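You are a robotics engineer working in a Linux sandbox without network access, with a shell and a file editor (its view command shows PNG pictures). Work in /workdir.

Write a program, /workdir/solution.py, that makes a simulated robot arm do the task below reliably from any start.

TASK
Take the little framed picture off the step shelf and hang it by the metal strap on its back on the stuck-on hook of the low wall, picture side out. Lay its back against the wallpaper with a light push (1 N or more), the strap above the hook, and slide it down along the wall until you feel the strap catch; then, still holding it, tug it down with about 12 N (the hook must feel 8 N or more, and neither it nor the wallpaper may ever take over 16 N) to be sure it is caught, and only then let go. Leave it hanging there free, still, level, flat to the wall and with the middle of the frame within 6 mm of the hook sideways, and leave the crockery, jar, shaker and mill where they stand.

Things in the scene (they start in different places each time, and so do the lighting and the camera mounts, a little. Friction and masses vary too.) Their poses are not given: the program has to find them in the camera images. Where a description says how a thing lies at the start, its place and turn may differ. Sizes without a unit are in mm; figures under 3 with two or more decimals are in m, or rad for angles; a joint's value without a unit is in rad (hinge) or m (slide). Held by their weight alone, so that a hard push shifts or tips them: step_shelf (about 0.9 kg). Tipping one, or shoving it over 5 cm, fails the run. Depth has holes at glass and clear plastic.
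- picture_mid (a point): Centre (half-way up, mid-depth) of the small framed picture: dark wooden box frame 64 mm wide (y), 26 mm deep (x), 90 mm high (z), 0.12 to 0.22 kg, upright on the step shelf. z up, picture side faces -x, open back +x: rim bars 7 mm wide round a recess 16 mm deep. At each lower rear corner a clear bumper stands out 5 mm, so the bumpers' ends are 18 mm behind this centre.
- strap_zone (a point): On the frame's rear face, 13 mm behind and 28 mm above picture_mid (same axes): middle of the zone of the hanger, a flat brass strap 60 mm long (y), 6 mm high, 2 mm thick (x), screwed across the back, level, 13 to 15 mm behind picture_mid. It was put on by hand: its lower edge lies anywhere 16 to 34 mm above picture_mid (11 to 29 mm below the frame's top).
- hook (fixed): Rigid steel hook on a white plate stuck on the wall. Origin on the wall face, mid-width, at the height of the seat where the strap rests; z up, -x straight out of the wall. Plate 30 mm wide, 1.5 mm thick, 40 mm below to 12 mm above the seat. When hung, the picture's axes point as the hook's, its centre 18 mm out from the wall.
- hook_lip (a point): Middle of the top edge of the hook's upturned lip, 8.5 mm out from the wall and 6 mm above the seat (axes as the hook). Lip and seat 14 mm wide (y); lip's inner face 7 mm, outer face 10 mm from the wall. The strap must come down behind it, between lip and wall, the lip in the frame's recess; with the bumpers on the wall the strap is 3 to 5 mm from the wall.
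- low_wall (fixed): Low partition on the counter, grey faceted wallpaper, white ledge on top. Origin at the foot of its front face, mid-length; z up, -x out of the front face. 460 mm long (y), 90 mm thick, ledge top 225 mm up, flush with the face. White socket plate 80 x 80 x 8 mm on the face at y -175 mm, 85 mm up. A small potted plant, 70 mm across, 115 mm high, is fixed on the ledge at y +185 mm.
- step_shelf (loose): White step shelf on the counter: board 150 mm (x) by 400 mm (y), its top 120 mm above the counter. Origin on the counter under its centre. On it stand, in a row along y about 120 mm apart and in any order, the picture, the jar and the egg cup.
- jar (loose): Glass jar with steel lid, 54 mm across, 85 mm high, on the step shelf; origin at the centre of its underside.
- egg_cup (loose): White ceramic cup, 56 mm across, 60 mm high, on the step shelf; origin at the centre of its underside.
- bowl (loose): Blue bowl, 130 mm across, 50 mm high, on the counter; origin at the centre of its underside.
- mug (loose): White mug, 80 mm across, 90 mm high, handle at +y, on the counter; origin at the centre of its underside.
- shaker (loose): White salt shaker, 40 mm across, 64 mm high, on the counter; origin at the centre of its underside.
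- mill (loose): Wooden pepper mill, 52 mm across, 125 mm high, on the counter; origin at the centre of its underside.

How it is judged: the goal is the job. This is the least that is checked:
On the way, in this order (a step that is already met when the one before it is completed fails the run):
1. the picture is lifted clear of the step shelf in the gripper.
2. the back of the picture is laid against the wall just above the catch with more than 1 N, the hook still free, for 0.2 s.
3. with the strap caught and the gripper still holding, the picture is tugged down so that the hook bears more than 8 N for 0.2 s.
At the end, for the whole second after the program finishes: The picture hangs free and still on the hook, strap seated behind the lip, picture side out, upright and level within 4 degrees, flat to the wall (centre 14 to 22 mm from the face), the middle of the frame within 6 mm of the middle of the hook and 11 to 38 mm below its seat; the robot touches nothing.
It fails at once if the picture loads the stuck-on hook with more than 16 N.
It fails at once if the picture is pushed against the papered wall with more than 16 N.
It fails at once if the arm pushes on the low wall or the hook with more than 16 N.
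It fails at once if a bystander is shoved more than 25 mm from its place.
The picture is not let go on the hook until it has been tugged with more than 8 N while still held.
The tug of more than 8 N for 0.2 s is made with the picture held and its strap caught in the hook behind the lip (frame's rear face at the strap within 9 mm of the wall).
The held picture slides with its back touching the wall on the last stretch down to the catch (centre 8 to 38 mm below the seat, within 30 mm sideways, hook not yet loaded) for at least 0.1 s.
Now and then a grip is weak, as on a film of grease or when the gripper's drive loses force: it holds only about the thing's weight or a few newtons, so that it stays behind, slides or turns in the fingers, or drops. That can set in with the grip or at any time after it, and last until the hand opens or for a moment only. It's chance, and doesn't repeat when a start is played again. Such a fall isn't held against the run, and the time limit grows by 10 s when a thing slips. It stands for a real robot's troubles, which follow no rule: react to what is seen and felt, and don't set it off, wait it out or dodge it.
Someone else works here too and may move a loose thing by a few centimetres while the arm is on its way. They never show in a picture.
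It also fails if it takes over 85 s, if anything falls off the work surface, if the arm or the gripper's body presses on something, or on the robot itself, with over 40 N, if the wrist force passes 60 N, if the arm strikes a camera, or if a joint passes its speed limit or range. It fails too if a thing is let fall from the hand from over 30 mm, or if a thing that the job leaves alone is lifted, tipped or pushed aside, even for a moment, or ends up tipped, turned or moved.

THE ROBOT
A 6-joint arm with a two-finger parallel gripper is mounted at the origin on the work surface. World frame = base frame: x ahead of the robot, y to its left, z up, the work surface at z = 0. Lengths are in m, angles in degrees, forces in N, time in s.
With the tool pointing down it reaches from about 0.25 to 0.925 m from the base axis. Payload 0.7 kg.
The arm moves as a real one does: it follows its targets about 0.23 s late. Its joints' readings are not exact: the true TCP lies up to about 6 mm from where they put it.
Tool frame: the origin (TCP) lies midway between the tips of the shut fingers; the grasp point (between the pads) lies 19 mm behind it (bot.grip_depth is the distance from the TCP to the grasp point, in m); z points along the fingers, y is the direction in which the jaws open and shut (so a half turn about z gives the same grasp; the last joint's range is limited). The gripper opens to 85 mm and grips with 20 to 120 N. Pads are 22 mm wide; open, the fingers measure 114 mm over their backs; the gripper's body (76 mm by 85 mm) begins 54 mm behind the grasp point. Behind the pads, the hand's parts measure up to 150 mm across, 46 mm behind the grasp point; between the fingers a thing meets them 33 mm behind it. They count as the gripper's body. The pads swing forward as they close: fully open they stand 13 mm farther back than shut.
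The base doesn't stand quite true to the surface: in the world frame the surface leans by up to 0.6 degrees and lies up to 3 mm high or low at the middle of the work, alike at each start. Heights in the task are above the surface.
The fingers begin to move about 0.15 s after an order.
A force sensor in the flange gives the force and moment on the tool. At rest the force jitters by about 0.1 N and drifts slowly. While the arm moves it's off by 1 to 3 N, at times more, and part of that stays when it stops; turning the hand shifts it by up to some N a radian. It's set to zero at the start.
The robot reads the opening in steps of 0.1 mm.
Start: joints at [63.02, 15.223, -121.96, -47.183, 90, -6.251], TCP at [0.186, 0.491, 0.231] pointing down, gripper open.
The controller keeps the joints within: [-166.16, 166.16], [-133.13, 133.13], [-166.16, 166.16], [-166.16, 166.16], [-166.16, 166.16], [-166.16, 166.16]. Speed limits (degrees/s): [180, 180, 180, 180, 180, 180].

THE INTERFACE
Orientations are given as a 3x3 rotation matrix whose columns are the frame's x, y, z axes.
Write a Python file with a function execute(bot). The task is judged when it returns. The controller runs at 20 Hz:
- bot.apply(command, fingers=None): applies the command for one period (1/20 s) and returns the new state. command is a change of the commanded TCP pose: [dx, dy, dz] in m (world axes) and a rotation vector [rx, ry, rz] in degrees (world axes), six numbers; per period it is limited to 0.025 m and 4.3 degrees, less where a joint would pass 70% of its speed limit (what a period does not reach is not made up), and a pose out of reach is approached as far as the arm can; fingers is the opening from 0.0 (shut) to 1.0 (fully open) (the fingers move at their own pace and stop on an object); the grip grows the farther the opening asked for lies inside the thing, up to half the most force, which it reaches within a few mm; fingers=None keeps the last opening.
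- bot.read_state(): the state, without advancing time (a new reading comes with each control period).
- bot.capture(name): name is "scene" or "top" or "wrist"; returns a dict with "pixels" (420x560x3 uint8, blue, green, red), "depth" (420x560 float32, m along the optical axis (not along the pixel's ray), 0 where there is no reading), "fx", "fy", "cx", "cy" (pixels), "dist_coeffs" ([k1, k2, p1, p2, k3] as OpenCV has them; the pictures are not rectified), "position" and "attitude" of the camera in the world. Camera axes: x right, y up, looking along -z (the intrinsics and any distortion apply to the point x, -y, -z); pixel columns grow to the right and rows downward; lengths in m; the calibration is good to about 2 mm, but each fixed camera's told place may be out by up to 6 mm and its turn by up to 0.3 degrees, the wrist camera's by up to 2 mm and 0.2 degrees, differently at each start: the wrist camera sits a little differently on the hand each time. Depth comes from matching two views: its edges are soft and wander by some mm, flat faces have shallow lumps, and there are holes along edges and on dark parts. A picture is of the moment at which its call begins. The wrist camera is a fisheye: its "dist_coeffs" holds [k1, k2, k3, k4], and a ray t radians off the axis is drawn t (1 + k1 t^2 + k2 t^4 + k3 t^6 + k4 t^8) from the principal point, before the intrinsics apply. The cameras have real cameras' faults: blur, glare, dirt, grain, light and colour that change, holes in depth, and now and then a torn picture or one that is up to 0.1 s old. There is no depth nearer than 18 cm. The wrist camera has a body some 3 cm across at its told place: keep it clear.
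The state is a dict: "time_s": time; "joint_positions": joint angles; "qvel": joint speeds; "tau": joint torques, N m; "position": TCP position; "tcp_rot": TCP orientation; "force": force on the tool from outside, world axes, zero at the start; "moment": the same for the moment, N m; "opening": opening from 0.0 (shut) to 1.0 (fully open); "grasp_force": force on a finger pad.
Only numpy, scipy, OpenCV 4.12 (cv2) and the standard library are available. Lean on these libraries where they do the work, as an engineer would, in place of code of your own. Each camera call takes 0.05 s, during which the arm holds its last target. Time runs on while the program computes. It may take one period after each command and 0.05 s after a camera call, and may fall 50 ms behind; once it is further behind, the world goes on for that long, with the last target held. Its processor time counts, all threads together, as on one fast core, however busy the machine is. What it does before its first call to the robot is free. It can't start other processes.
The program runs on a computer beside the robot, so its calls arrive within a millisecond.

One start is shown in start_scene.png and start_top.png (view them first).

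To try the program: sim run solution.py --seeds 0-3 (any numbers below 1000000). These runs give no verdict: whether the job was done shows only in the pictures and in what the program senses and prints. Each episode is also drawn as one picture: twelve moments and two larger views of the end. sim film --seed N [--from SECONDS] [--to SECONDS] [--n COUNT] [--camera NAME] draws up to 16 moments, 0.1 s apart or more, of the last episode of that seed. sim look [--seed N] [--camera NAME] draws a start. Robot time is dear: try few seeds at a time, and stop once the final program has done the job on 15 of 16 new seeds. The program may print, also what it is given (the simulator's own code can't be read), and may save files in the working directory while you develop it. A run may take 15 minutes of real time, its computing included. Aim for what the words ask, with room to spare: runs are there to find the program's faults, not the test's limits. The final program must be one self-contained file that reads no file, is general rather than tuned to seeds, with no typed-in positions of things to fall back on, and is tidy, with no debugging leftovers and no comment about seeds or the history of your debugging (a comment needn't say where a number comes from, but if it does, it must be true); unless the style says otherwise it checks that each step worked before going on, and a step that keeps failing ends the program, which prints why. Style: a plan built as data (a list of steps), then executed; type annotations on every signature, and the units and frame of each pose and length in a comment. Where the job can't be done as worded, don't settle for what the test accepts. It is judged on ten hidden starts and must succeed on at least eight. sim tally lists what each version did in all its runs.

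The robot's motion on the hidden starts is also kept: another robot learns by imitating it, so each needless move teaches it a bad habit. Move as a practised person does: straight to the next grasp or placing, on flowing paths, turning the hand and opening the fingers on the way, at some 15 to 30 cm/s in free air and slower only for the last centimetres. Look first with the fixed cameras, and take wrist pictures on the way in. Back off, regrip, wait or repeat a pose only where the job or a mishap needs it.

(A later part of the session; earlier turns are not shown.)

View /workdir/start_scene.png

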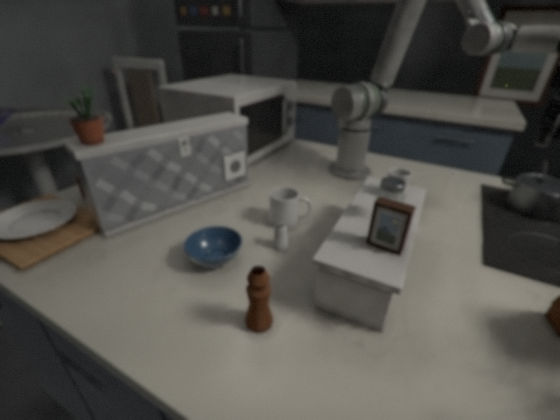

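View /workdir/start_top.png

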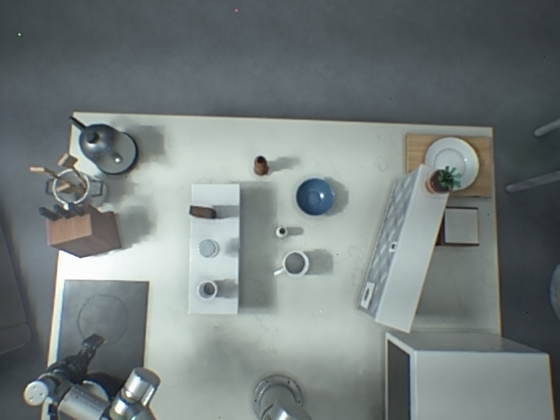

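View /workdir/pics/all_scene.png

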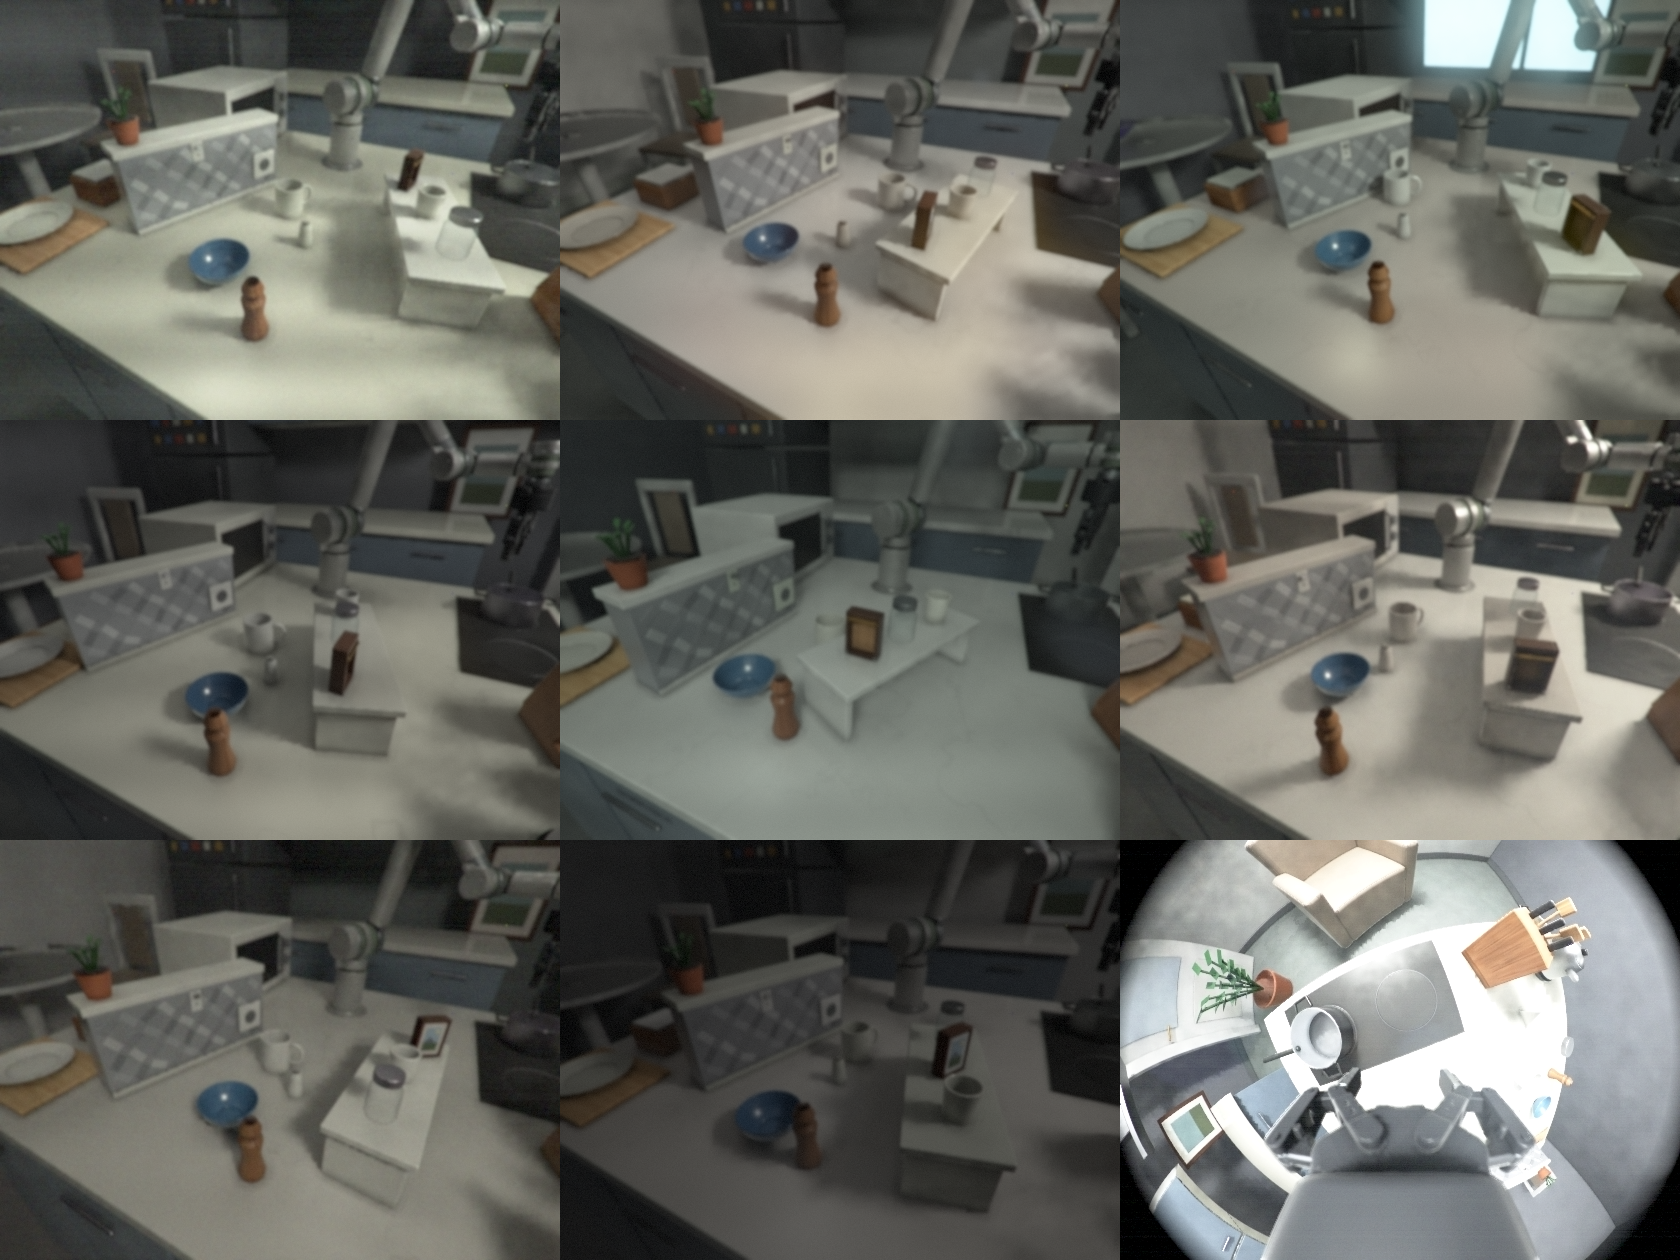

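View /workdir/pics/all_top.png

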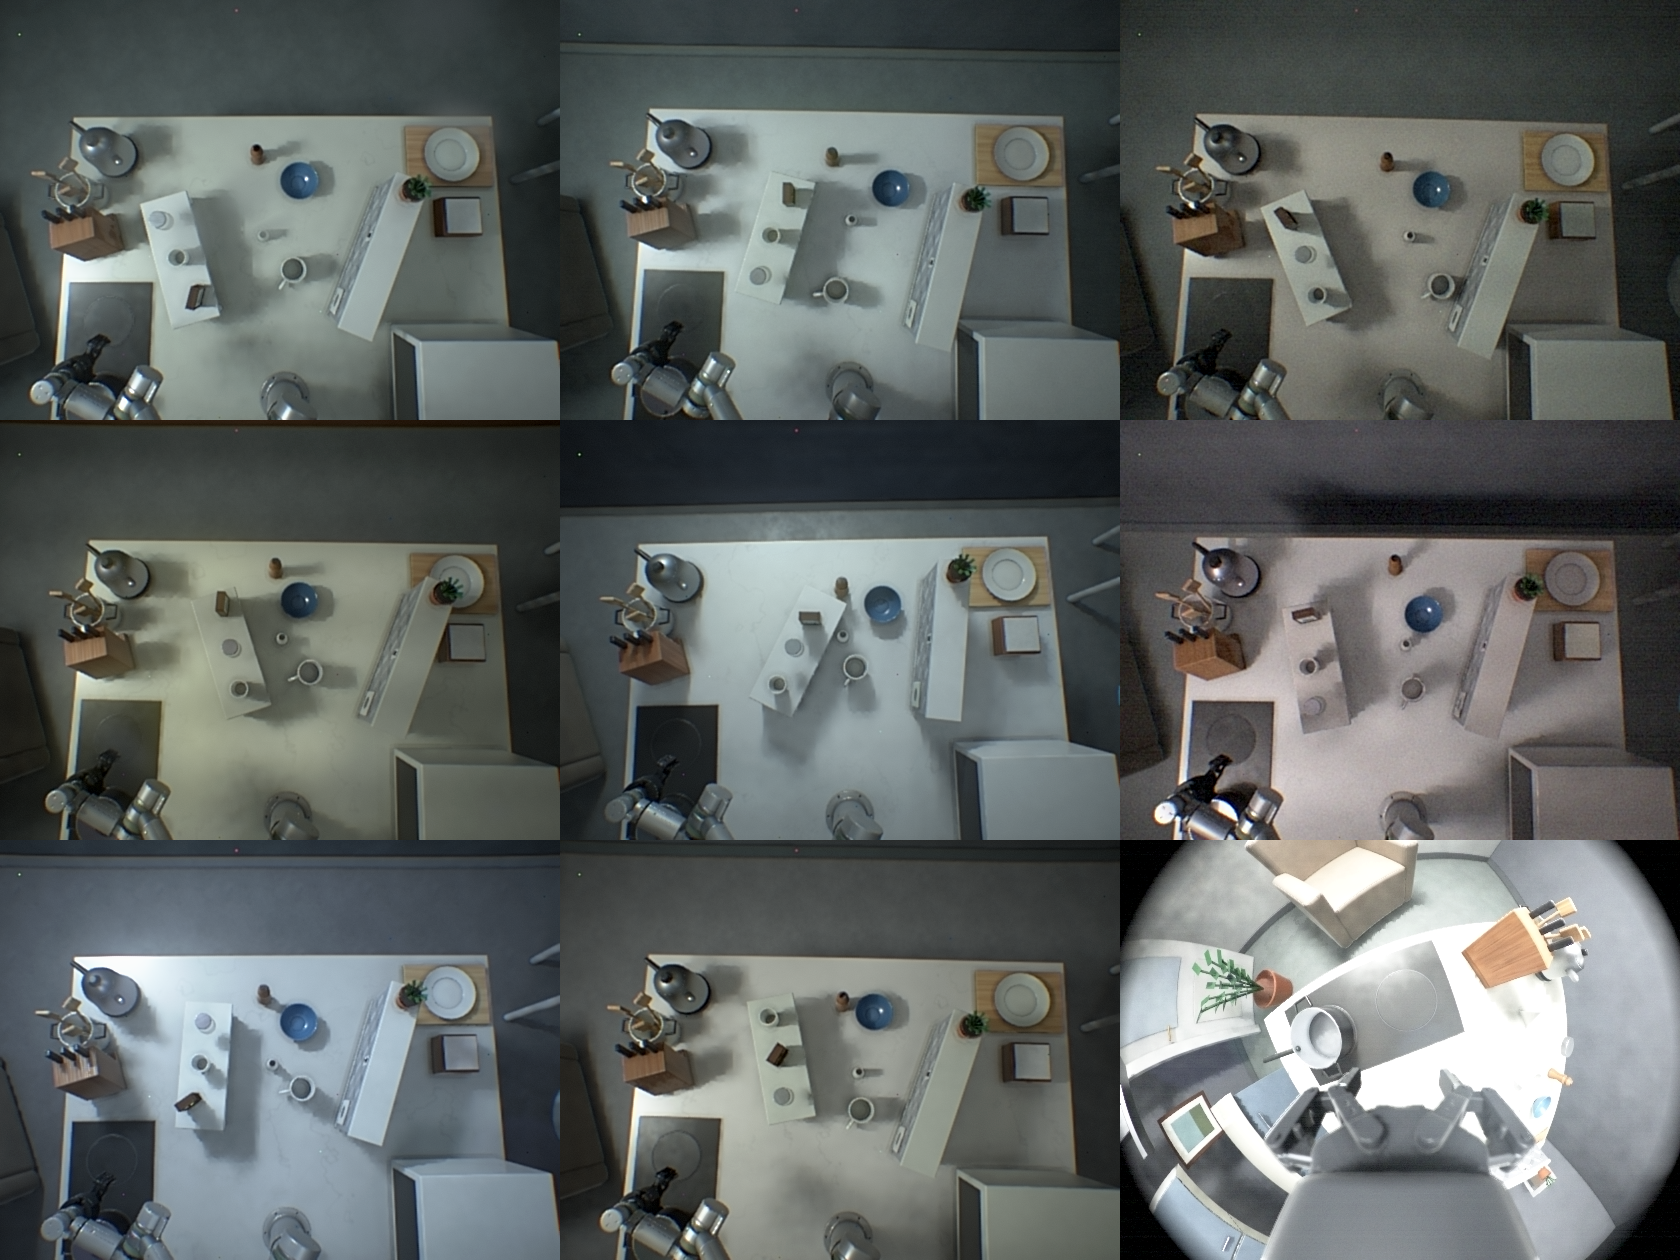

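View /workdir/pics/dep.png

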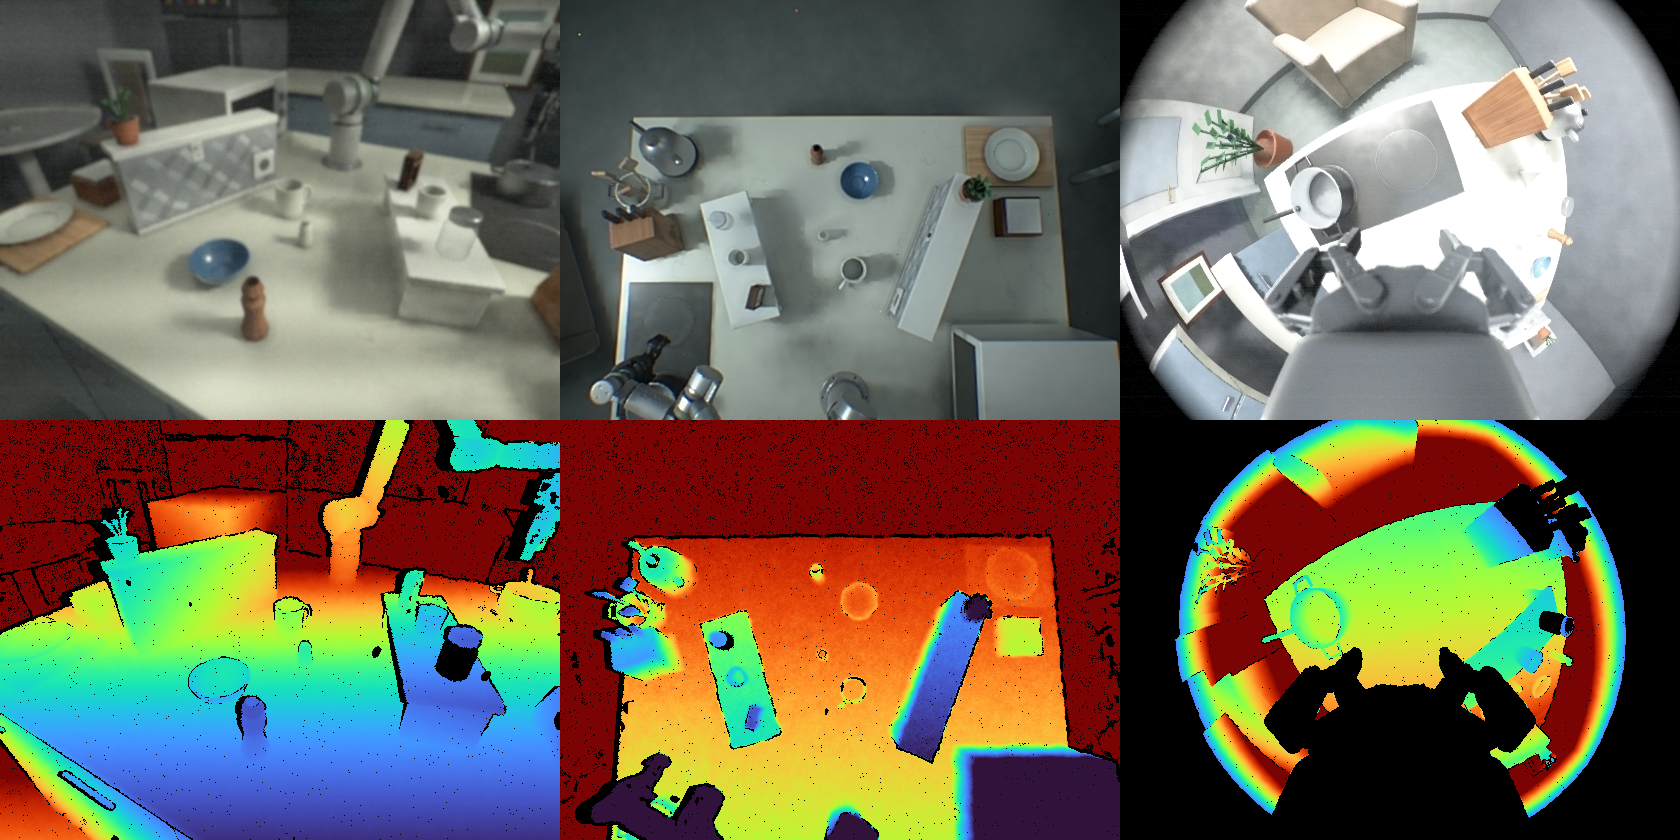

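```bash
cd /workdir; cat > c.py <<'E'
import pickle,glob,cv2,numpy as np
def rays(c):
    K=np.array([[c['fx'],0,c['cx']],[0,c['fy'],c['cy']],[0,0,1]]); 
    u,v=np.meshgrid(np.arange(560.),np.arange(420.)); p=np.stack([u,v],-1).reshape(-1,1,2)
    d=np.array(c['dist_coeffs'],float)
    n=cv2.fisheye.undistortPoints(p,K,d) if len(d)==4 else cv2.undistortPoints(p,K,d)
    n=n.reshape(420,560,2); return np.dstack([n[...,0],-n[...,1],-np.ones((420,560))])
def cloud(c):
    P=(rays(c)*c['depth'][...,None])@c['attitude'].T+c['position']; P[c['depth']==0]=np.nan; return P
def proj(c,P):
    q=(P-c['position'])@c['attitude']; x,y,z=q[...,0],-q[...,1],-q[...,2]; d=c['dist_coeffs']
    if len(d)==4:
        r=np.hypot(x,y)+1e-12; t=np.arctan2(r,z); s=t*(1+d[0]*t**2+d[1]*t**4)/r
    else:
        r2=(x*x+y*y)/z**2; s=(1+d[0]*r2+d[1]*r2**2)/z
    return np.stack([c['fx']*x*s+c['cx'],c['fy']*y*s+c['cy']],-1)
def col(z,a,b):
    o=cv2.applyColorMap(np.clip(np.nan_to_num((z-a)/(b-a)*255),0,255).astype(np.uint8),cv2.COLORMAP_TURBO); o[~np.isfinite(z)]=0; return o
def loadg(): return [pickle.load(open(f,'rb')) for f in sorted(glob.glob('d/g*.pkl'))]
def plane(P,tol):
    m=np.ones(len(P),bool)
    for k in range(5):
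        c=P[m].mean(0); n=np.linalg.svd(P[m]-c,full_matrices=False)[2][2]; r=(P-c)@n; m=abs(r)<max(tol,2*r[m].std())
    return c,n,r[m].std()
E
cat > v2.py <<'E'
from c import *
np.set_printoptions(precision=4,suppress=True)
rows=[];rows2=[]
for d in loadg():
    for n in ['top','scene','wrist']:
        P=cloud(d[n][0]).reshape(-1,3); m=(abs(P[:,2])<.02)&(P[:,0]>.15)&(P[:,0]<.8)&(abs(P[:,1])<.5)
        c,nn,s=plane(P[m],.003); nn*=np.sign(nn[2]); print(n,nn,'z@',round(c[2]-(nn[0]*(.45-c[0])+nn[1]*(0-c[1])),4),round(s,4),end=' | ')
    P=cloud(d['scene'][0]).reshape(-1,3); m=(P[:,2]>.05)&(P[:,2]<.2)&(P[:,0]>.25)&(P[:,0]<.68)&(P[:,1]<-.18)&(P[:,1]>-.42)
    c,nn,s=plane(P[m],.003); nn*=np.sign(nn[1]); print('\n  wall',c,nn,s)
    t=np.cross([0,0,1],-nn); a,z=np.meshgrid(np.arange(-.28,.28,.001),np.arange(.24,0,-.001))
    W=np.array([c[0],c[1],0])-a[...,None]*t+z[...,None]*np.array([0,0,1])
    r=[]
    for n in ['scene','top']:
        uv=proj(d[n][0],W).astype(np.float32); im=np.mean([k['pixels'] for k in d[n]],0).astype(np.float32)
        o=cv2.remap(im,uv,None,cv2.INTER_CUBIC); r.append(np.clip(o*150/o.mean(),0,255).astype(np.uint8))
    rows.append(np.hstack(r))
    P=cloud(d['top'][0]); m=(P[...,2]>.17)&(P[...,2]<.23)&(P[...,0]>.25)&(P[...,0]<.7)&(P[...,1]>0)&(P[...,1]<.4)&(d['top'][0]['pixels'].mean(2)<.6*np.median(d['top'][0]['pixels'][200:300,180:300]))
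    c=np.median(P[m],0); c[2]=.17; r=[]
    for n in ['top','scene','wrist']:
        u,v=proj(d[n][0],c).astype(int); h=22 if n!='scene' else 40
        im=d[n][0]['pixels'][v-h:v+h,u-h:u+h].astype(float); im=np.clip(im*150/im.mean(),0,255).astype(np.uint8)
        r+= [cv2.resize(im,(240,240),interpolation=cv2.INTER_CUBIC),cv2.resize(col(cloud(d[n][0])[v-h:v+h,u-h:u+h,2],.1,.23),(240,240),interpolation=0)]
    rows2.append(np.hstack(r))
cv2.imwrite('pics/wall.png',np.vstack(rows));cv2.imwrite('pics/pic.png',np.vstack(rows2))
E
python3 v2.py
```

```text
top [ 0.0097 -0.005   0.9999] z@ 0.0028 0.0028 | scene [ 0.0135 -0.0065  0.9999] z@ 0.0053 0.0012 | wrist [0.0164 0.0079 0.9998] z@ 0.0001 0.0008 | 
  wall [ 0.5316 -0.2646  0.1291] [ 0.3863  0.9224 -0.0015] 0.001524519450985155
top [0.0101 0.0003 0.9999] z@ 0.0073 0.0029 | scene [ 0.0084 -0.0011  1.    ] z@ 0.0007 0.0012 | wrist [0.0154 0.0087 0.9998] z@ 0.0027 0.0008 | 
  wall [ 0.4931 -0.2488  0.1301] [0.2335 0.9724 0.0002] 0.0015709093629027943
top [ 0.0075 -0.004   1.    ] z@ 0.0035 0.0029 | scene [ 0.0096 -0.0068  0.9999] z@ -0.0033 0.0012 | wrist [0.0119 0.0088 0.9999] z@ 0.0027 0.0008 | 
  wall [ 0.4818 -0.2588  0.1295] [0.3672 0.9301 0.0009] 0.0016191933600324866
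top [ 0.0114 -0.0057  0.9999] z@ -0.0057 0.0029 | scene [ 0.0136 -0.0018  0.9999] z@ 0.0074 0.0012 | wrist [0.0145 0.0084 0.9999] z@ 0.0019 0.0008 | 
  wall [ 0.5425 -0.3208  0.1313] [ 0.3658  0.9307 -0.0074] 0.001619841447217172
top [ 0.0116 -0.0075  0.9999] z@ -0.0006 0.0028 | scene [ 0.0093 -0.0042  0.9999] z@ -0.0003 0.0012 | wrist [0.0146 0.0088 0.9999] z@ -0.0006 0.0008 | 
  wall [ 0.5515 -0.2508  0.1317] [0.1304 0.9915 0.0025] 0.001380450271763774
top [ 0.0093 -0.0016  1.    ] z@ 0.0006 0.0029 | scene [ 0.0071 -0.005   1.    ] z@ 0.0033 0.0012 | wrist [0.0149 0.0091 0.9998] z@ 0.0043 0.0008 | 
  wall [ 0.5527 -0.2365  0.1301] [ 0.2844  0.9587 -0.0007] 0.0014542362556560343
top [ 0.0106 -0.0045  0.9999] z@ 0.0056 0.0028 | scene [0.012  0.0005 0.9999] z@ 0.0062 0.0012 | wrist [0.0135 0.0079 0.9999] z@ 0.0007 0.0008 | 
  wall [ 0.5544 -0.2435  0.1315] [ 0.3112  0.9504 -0.0029] 0.0014174386094934865
top [ 0.0055 -0.0026  1.    ] z@ 0.0019 0.0028 | scene [ 0.0116 -0.0034  0.9999] z@ 0.0044 0.0012 | wrist [0.0136 0.0104 0.9999] z@ 0.0033 0.0008 | 
  wall [ 0.5576 -0.2353  0.1283] [ 0.3315  0.9435 -0.0026] 0.0013708713914683097
```

View /workdir/pics/wall.png

View /workdir/pics/pic.png

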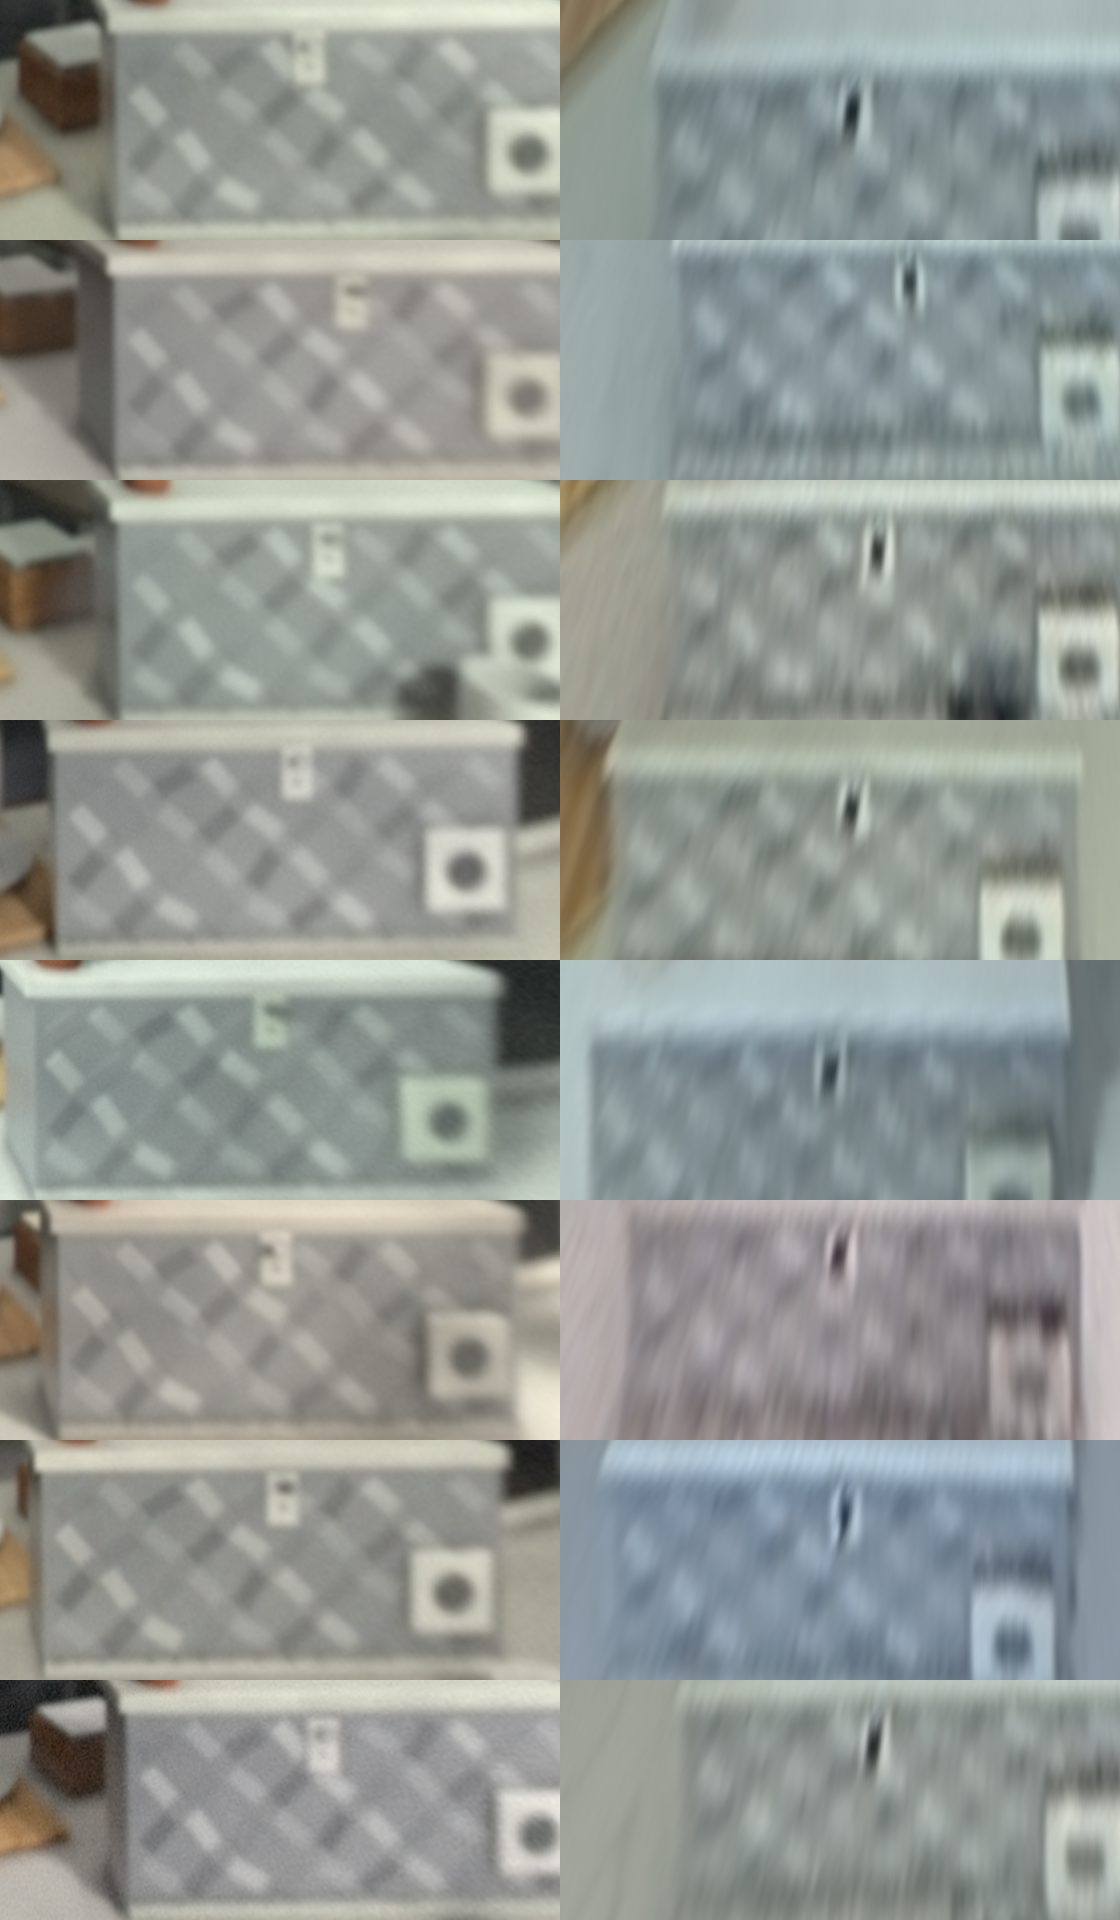

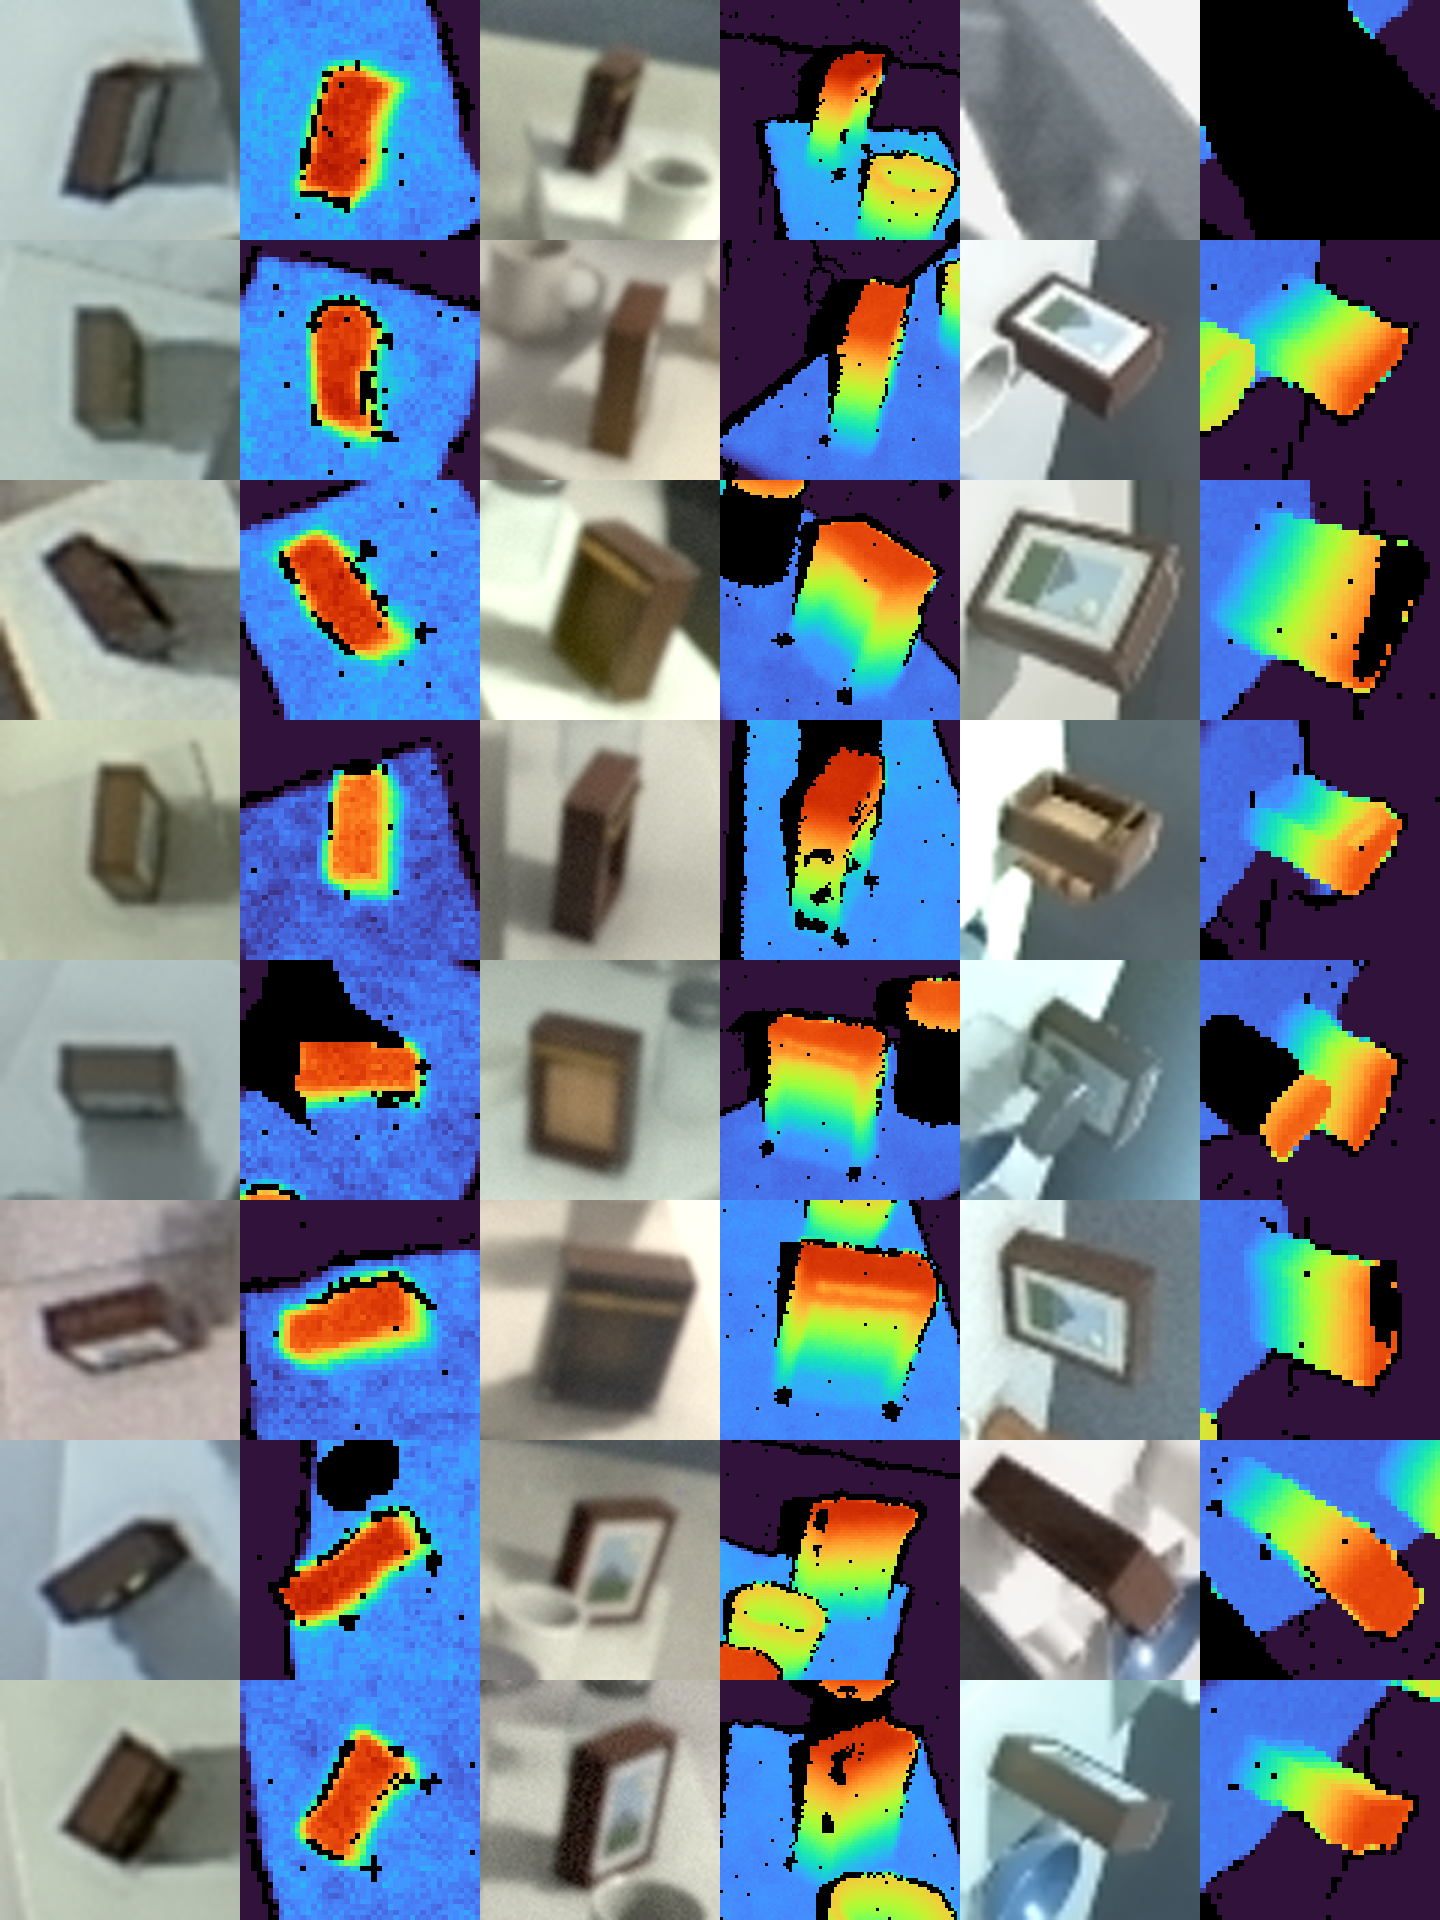

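```bash
cd /workdir; cat > ex.py <<'E'
import pickle, os, sys, time, numpy as np, cv2
sys.path.insert(0,'/workdir')
from c import *
from scipy.spatial.transform import Rotation as Ro
from scipy import ndimage as ndi
np.set_printoptions(precision=4,suppress=True)
def rects(P,m):
    l,n=ndi.label(ndi.binary_opening(ndi.binary_closing(m))&np.isfinite(P[...,2])&m); out=[]
    for i in range(1,n+1):
        q=P[l==i]
        if len(q)<40: continue
        c,s,a=cv2.minAreaRect(q[:,:2].astype(np.float32)); a=np.radians(a)
        if s[0]<s[1]: s=s[::-1]; a+=np.pi/2
        out.append((np.array(c),np.array(s),a,q))
    return out
def survey(top,scene):
    P=cloud(top); z=P[...,2]
    best=lambda rs,s:min(rs,key=lambda r:np.abs(r[1]-s).sum())
    led=best(rects(P,abs(z-.227)<.018),[.46,.09]); sh=best(rects(P,abs(z-.122)<.018),[.4,.15])
    pic=best([r for r in rects(P,abs(z-.21)<.02) if np.linalg.norm(r[0]-sh[0])<.2],[.064,.026])
    return led,sh,pic
def Rz(a): return Ro.from_rotvec([0,0,a]).as_matrix()
def execute(bot):
    log=[];caps=[]
    s=bot.read_state(); p=s['position'].copy(); R=s['tcp_rot'].copy(); tag=['']
    def step(dp,dr=np.zeros(3),f=None):
        nonlocal p,R,s
        s=bot.apply(np.r_[dp,np.degrees(dr)],f); p=p+dp; R=Ro.from_rotvec(dr).as_matrix()@R; log.append(dict(s,cp=p,cR=R,tag=tag[0]))
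    def cap(n='wrist'):
        st=bot.read_state(); c=bot.capture(n); caps.append(dict(c,state=st,name=n,tag=tag[0])); return c
    def move(p1,R1,T,f=None,every=0):
        p0,R0=p.copy(),R.copy(); w=Ro.from_matrix(R1@R0.T).as_rotvec(); n=int(T*20); u0=0
        for i in range(1,n+1):
            u=.5-.5*np.cos(np.pi*i/n); step((p1-p0)*(u-u0),w*(u-u0),f); u0=u
            if every and i%every==0: cap()
    def wait(T,f=None):
        for i in range(int(T*20)): step(np.zeros(3),f=f)
    top,scene=cap('top'),cap('scene'); cap()
    led,sh,pic=survey(top,scene); print(led[:3],sh[:3],pic[:3])
    # seed 1/2-like: picture side faces +y
    n=np.array([-np.sin(pic[2]),np.cos(pic[2]),0]); n*=np.sign(n[1])
    flip=1 if pic[1][0]>0 and abs(n[0])>.3 else -1
    def hand(out,t=np.radians(15)):
        z=np.array([0,0,-1.])*np.cos(t)-out*np.sin(t); x=flip*(out*np.cos(t)-np.array([0,0,1.])*np.sin(t)); return np.c_[x,np.cross(z,x),z]
    zt=np.median(pic[3][:,2]); g=np.r_[pic[0],zt-.02]; R1=hand(n); tcp=g+R1[:,2]*.0187
    tag[0]='go'; move(tcp+[0,0,.13]+n*.02,R1,4.5 if flip<0 else 2.5,every=5); tag[0]='above'; wait(.5); c=cap(); cap()
    W=cloud(c).reshape(-1,3); m=(np.linalg.norm(W[:,:2]-pic[0],axis=1)<.05)&(W[:,2]>.19); zt=np.percentile(W[m,2],70); q=W[m&(W[:,2]>zt-.004)]
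    cc,ss,aa=cv2.minAreaRect(q[:,:2].astype(np.float32)); print('wrist',cc,ss,aa,zt)
    aa=np.radians(aa)+(np.pi/2 if ss[0]<ss[1] else 0); n2=np.array([-np.sin(aa),np.cos(aa),0]); n=n2*np.sign(n2@n)
    g=np.r_[cc,zt-.02]+n*.002; R1=hand(n); tcp=g+R1[:,2]*.0187
    tag[0]='down'; move(tcp,R1,1.5,every=4); wait(.5); tag[0]='at'; cap(); tag[0]='close'; wait(1.2,.5); cap(); print(s['opening'],s['grasp_force'],s['force'])
    tag[0]='lift'; move(p+[0,0,.1],R,1,every=5)
    o=np.array([-np.sin(led[2]),np.cos(led[2]),0]); o*=np.sign(o[1]); face=np.r_[led[0],0]+o*.045
    R2=hand(o); t2=face+o*.02+[0,0,.195+.005+.025]+R2[:,2]*.0187
    tag[0]='carry'; move(t2+o*.1+[0,0,.08],R2,2.5,every=4); wait(.5); tag[0]='far'; cap()
    tag[0]='in'; move(t2+o*.04,R2,1.5,every=4); wait(.5); tag[0]='near'; cap(); cap('scene'); cap('top')
    move(t2+o*.018,R2,.6); wait(.5); f0=s['force'].copy(); tag[0]='touch'
    for i in range(200):
        step(-o*.00025)
        if (s['force']-f0)@o>2: break
    tag[0]='hold'; wait(1); cap(); cap('scene'); print('gap',(p-t2)@o,s['force']-f0)
    tag[0]='slide'
    for i in range(300):
        step(np.array([0,0,-.00025])-o*np.clip((2.5-(s['force']-f0)@o)*2e-5,-2e-4,2e-4))
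        if (s['force']-f0)[2]>5: break
    tag[0]='hold2'; wait(1); print(p-t2,s['force']-f0)
    tag[0]='tug'
    for i in range(50): step(np.array([0,0,-np.clip((11-(s['force']-f0)[2])*1.5e-5,-2e-4,1e-4)]))
    cap(); tag[0]='relax'
    for i in range(20): step(np.array([0,0,-np.clip((2-(s['force']-f0)[2])*1.5e-5,-2e-4,1e-4)]))
    tag[0]='open'; wait(1,1.); cap(); tag[0]='away'; move(p-R[:,2]*.08,R,1,every=5); wait(.5); cap(); cap('scene')
    pickle.dump(dict(log=log,caps=caps,o=o,n=n),open(f'd/ex{flip}.pkl','wb'))
E
python3 - <<'E'
from ex import *
for d in loadg():
    print([(r[0],r[1],round(np.degrees(r[2]),1)) for r in survey(d['top'][0],d['scene'][0])])
E
sim look --seed 1 --camera top; sim look --seed 2 --camera top;  sim look --seed 3 --camera top; sim look --seed 4 --camera top
```

```text
[(array([ 0.4624, -0.2803]), array([0.4725, 0.1056]), np.float64(157.4)), (array([0.4534, 0.326 ]), array([0.402 , 0.1547]), np.float64(16.2)), (array([0.3443, 0.2618]), array([0.0644, 0.0309]), np.float64(166.1))]
[(array([ 0.4185, -0.2867]), array([0.4775, 0.1066]), np.float64(166.7)), (array([0.4915, 0.2433]), array([0.4033, 0.1524]), np.float64(165.5)), (array([0.6207, 0.195 ]), array([0.0666, 0.0298]), np.float64(1.6))]
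[(array([ 0.41  , -0.2825]), array([0.4777, 0.1056]), np.float64(158.9)), (array([0.4525, 0.3089]), array([0.4022, 0.1531]), np.float64(24.9)), (array([0.5638, 0.3607]), array([0.0715, 0.0285]), np.float64(39.2))]
[(array([ 0.5203, -0.3587]), array([0.4652, 0.1007]), np.float64(158.5)), (array([0.5339, 0.1943]), array([0.3975, 0.1454]), np.float64(18.6)), (array([0.6766, 0.2166]), array([0.057 , 0.0245]), np.float64(2.4))]
[(array([ 0.5557, -0.2921]), array([0.4687, 0.1036]), np.float64(172.6)), (array([0.536 , 0.1596]), array([0.3965, 0.1502]), np.float64(153.5)), (array([0.632, 0.118]), array([0.0627, 0.025 ]), np.float64(89.7))]
[(array([ 0.5272, -0.2827]), array([0.4756, 0.1044]), np.float64(163.6)), (array([0.4908, 0.2766]), array([0.4044, 0.1526]), np.float64(11.9)), (array([0.6433, 0.2975]), array([0.0641, 0.0283]), np.float64(102.7))]
[(array([ 0.5427, -0.2887]), array([0.4707, 0.1033]), np.float64(161.8)), (array([0.5493, 0.2564]), array([0.4012, 0.1511]), np.float64(176.3)), (array([0.4354, 0.2889]), array([0.0706, 0.0249]), np.float64(125.0))]
[(array([ 0.4776, -0.2613]), array([0.4728, 0.104 ]), np.float64(161.3)), (array([0.5737, 0.2253]), array([0.4011, 0.1508]), np.float64(12.9)), (array([0.5718, 0.2263]), array([0.0617, 0.029 ]), np.float64(149.1))]
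picture: /workdir/pics/look_1.png
picture: /workdir/pics/look_2.png
picture: /workdir/pics/look_3.png
picture: /workdir/pics/look_4.png
```

```bash
cd /workdir; python3 - <<'E'
from c import *
G=loadg()
for s in (1,2,3,4):
    im=cv2.imread(f'pics/look_{s}.png'); im=cv2.resize(im,(560,420))
    print(s,[round(np.corrcoef(im.ravel(),g['top'][0]['pixels'].ravel())[0,1],2) for g in G])
E
```

```text
1 [np.float64(0.7), np.float64(0.73), np.float64(0.68), np.float64(0.71), np.float64(1.0), np.float64(0.61), np.float64(0.81), np.float64(0.68)]
2 [np.float64(0.79), np.float64(0.71), np.float64(0.99), np.float64(0.73), np.float64(0.68), np.float64(0.66), np.float64(0.74), np.float64(0.72)]
3 [np.float64(0.72), np.float64(1.0), np.float64(0.71), np.float64(0.79), np.float64(0.73), np.float64(0.62), np.float64(0.71), np.float64(0.77)]
4 [np.float64(0.74), np.float64(0.79), np.float64(0.73), np.float64(1.0), np.float64(0.71), np.float64(0.68), np.float64(0.69), np.float64(0.83)]
```

```bash
cd /workdir; time sim run ex.py --seeds 2-3; ls pics d
```

```text
seed 2: stopped at 36.65 s: the program stopped with an error, or used up its computing time (36.65 s)
  peaks (forces smoothed over 0.04 s; joint_speed as a share of its limit): {'wrist_N': 14.61, 'joint_speed': 0.28}
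  printed:
    Traceback (most recent call last):
      File "/workdir/ex.py", line 72, in execute
        pickle.dump(dict(log=log,caps=caps,o=o,n=n),open(f'd/ex{flip}.pkl','wb'))
        ~~~~~~~~~~~^^^^^^^^^^^^^^^^^^^^^^^^^^^^^^^^^^^^^^^^^^^^^^^^^^^^^^^^^^^^^^
    OSError: [Errno 27] File too large
    (array([ 0.4088, -0.2837]), array([0.4775, 0.1066]), np.float64(2.762616308356029)) (array([0.4507, 0.3092]), array([0.4026, 0.1519]), np.float64(0.42400204359908367)) (array([0.565 , 0.3594]), array([0.0704, 0.0277]), np.float64(0.7448960105911963))
    wrist (0.557560384273529, 0.35678911209106445) (0.06304092705249786, 0.027679070830345154) 38.095428466796875 0.2074601780465241
    0.7408665105386417 66.26853346824646 [0.9764 2.675  5.69  ]
    gap 0.003249999999999744 [1.6659 6.2874 1.4668]
    [ 0.0015  0.0037 -0.0468] [-1.4344  7.8167  9.7093]
seed 3: stopped at 36.31 s: the program stopped with an error, or used up its computing time (36.31 s, 0.06 s of it while the program computed)
  peaks (forces smoothed over 0.04 s; joint_speed as a share of its limit): {'wrist_N': 14.82, 'joint_speed': 0.2}
  printed:
    Traceback (most recent call last):
      File "/workdir/ex.py", line 72, in execute
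        pickle.dump(dict(log=log,caps=caps,o=o,n=n),open(f'd/ex{flip}.pkl','wb'))
        ~~~~~~~~~~~^^^^^^^^^^^^^^^^^^^^^^^^^^^^^^^^^^^^^^^^^^^^^^^^^^^^^^^^^^^^^^
    OSError: [Errno 27] File too large
    (array([ 0.4184, -0.286 ]), array([0.4789, 0.1097]), np.float64(2.910735469231838)) (array([0.4921, 0.2448]), array([0.4047, 0.1536]), np.float64(2.883404645386846)) (array([0.6216, 0.196 ]), array([0.0639, 0.0282]), np.float64(0.026475270861237122))
    wrist (0.6166443228721619, 0.19959428906440735) (0.06306402385234833, 0.024735646322369576) 1.5427803993225098 0.20746806714149993
    0.7408665105386417 66.97855353355408 [-2.1985 -2.2388  8.3536]
    gap 0.005500000000000752 [0.5823 6.5001 1.872 ]
    [ 0.0015  0.0066 -0.035 ] [-2.9391  9.2368 11.5898]
seed 2 drawn, picture: /workdir/pics/film_10_2.png
seed 3 drawn, picture: /workdir/pics/film_10_3.png
2 run
d:
ex-1.pkl
ex1.pkl
g0_869.pkl
g1_1356.pkl
g2_1359.pkl
g3_1358.pkl
g4_1357.pkl
g5_3517.pkl
g6_3514.pkl
g7_3520.pkl

pics:
all_scene.png
all_top.png
dep.png
film_10_2.png
film_10_3.png
look_1.png
look_2.png
look_3.png
look_4.png
pic.png
wall.png

real	1m26.699s
user	0m0.058s
sys	0m0.000s
```

View /workdir/pics/film_10_2.png

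```bash
cd /workdir; ls -la d
```

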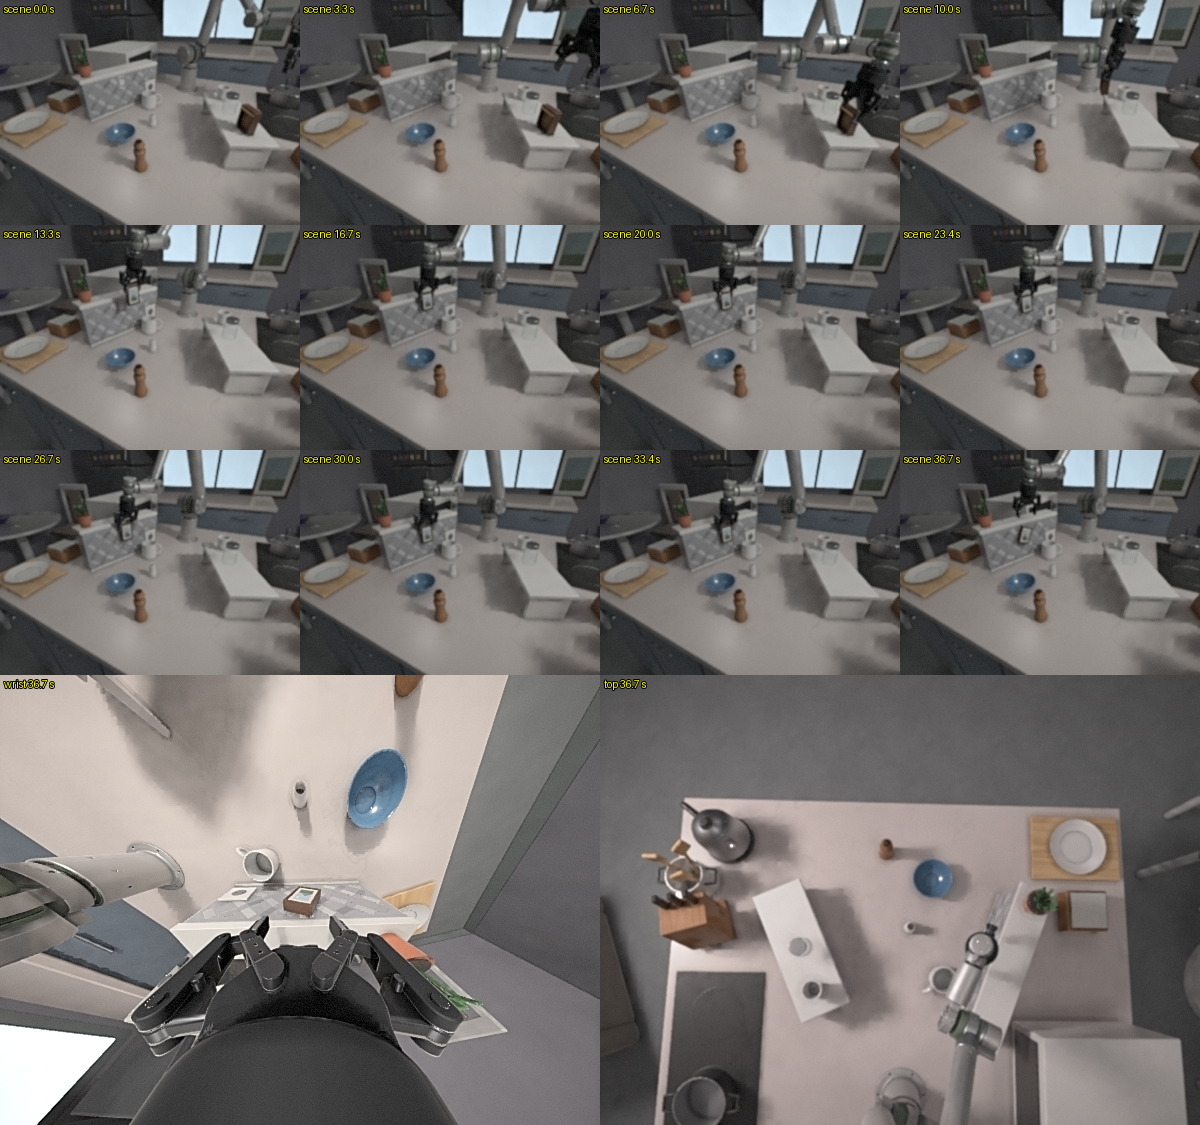

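```text
total 246888
drwxr-xr-x 2 agent agent     4096 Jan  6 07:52 .
drwxr-xr-x 4 agent agent     4096 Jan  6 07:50 ..
-rw-r--r-- 1 agent agent 67108864 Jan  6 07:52 ex-1.pkl
-rw-r--r-- 1 agent agent 67108864 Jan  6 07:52 ex1.pkl
-rw-r--r-- 1 agent agent 14821918 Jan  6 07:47 g0_869.pkl
-rw-r--r-- 1 agent agent 14821918 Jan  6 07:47 g1_1356.pkl
-rw-r--r-- 1 agent agent 14821918 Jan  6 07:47 g2_1359.pkl
-rw-r--r-- 1 agent agent 14821918 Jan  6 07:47 g3_1358.pkl
-rw-r--r-- 1 agent agent 14821918 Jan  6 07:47 g4_1357.pkl
-rw-r--r-- 1 agent agent 14821918 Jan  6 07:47 g5_3517.pkl
-rw-r--r-- 1 agent agent 14821918 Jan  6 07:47 g6_3514.pkl
-rw-r--r-- 1 agent agent 14821918 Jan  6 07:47 g7_3520.pkl
```

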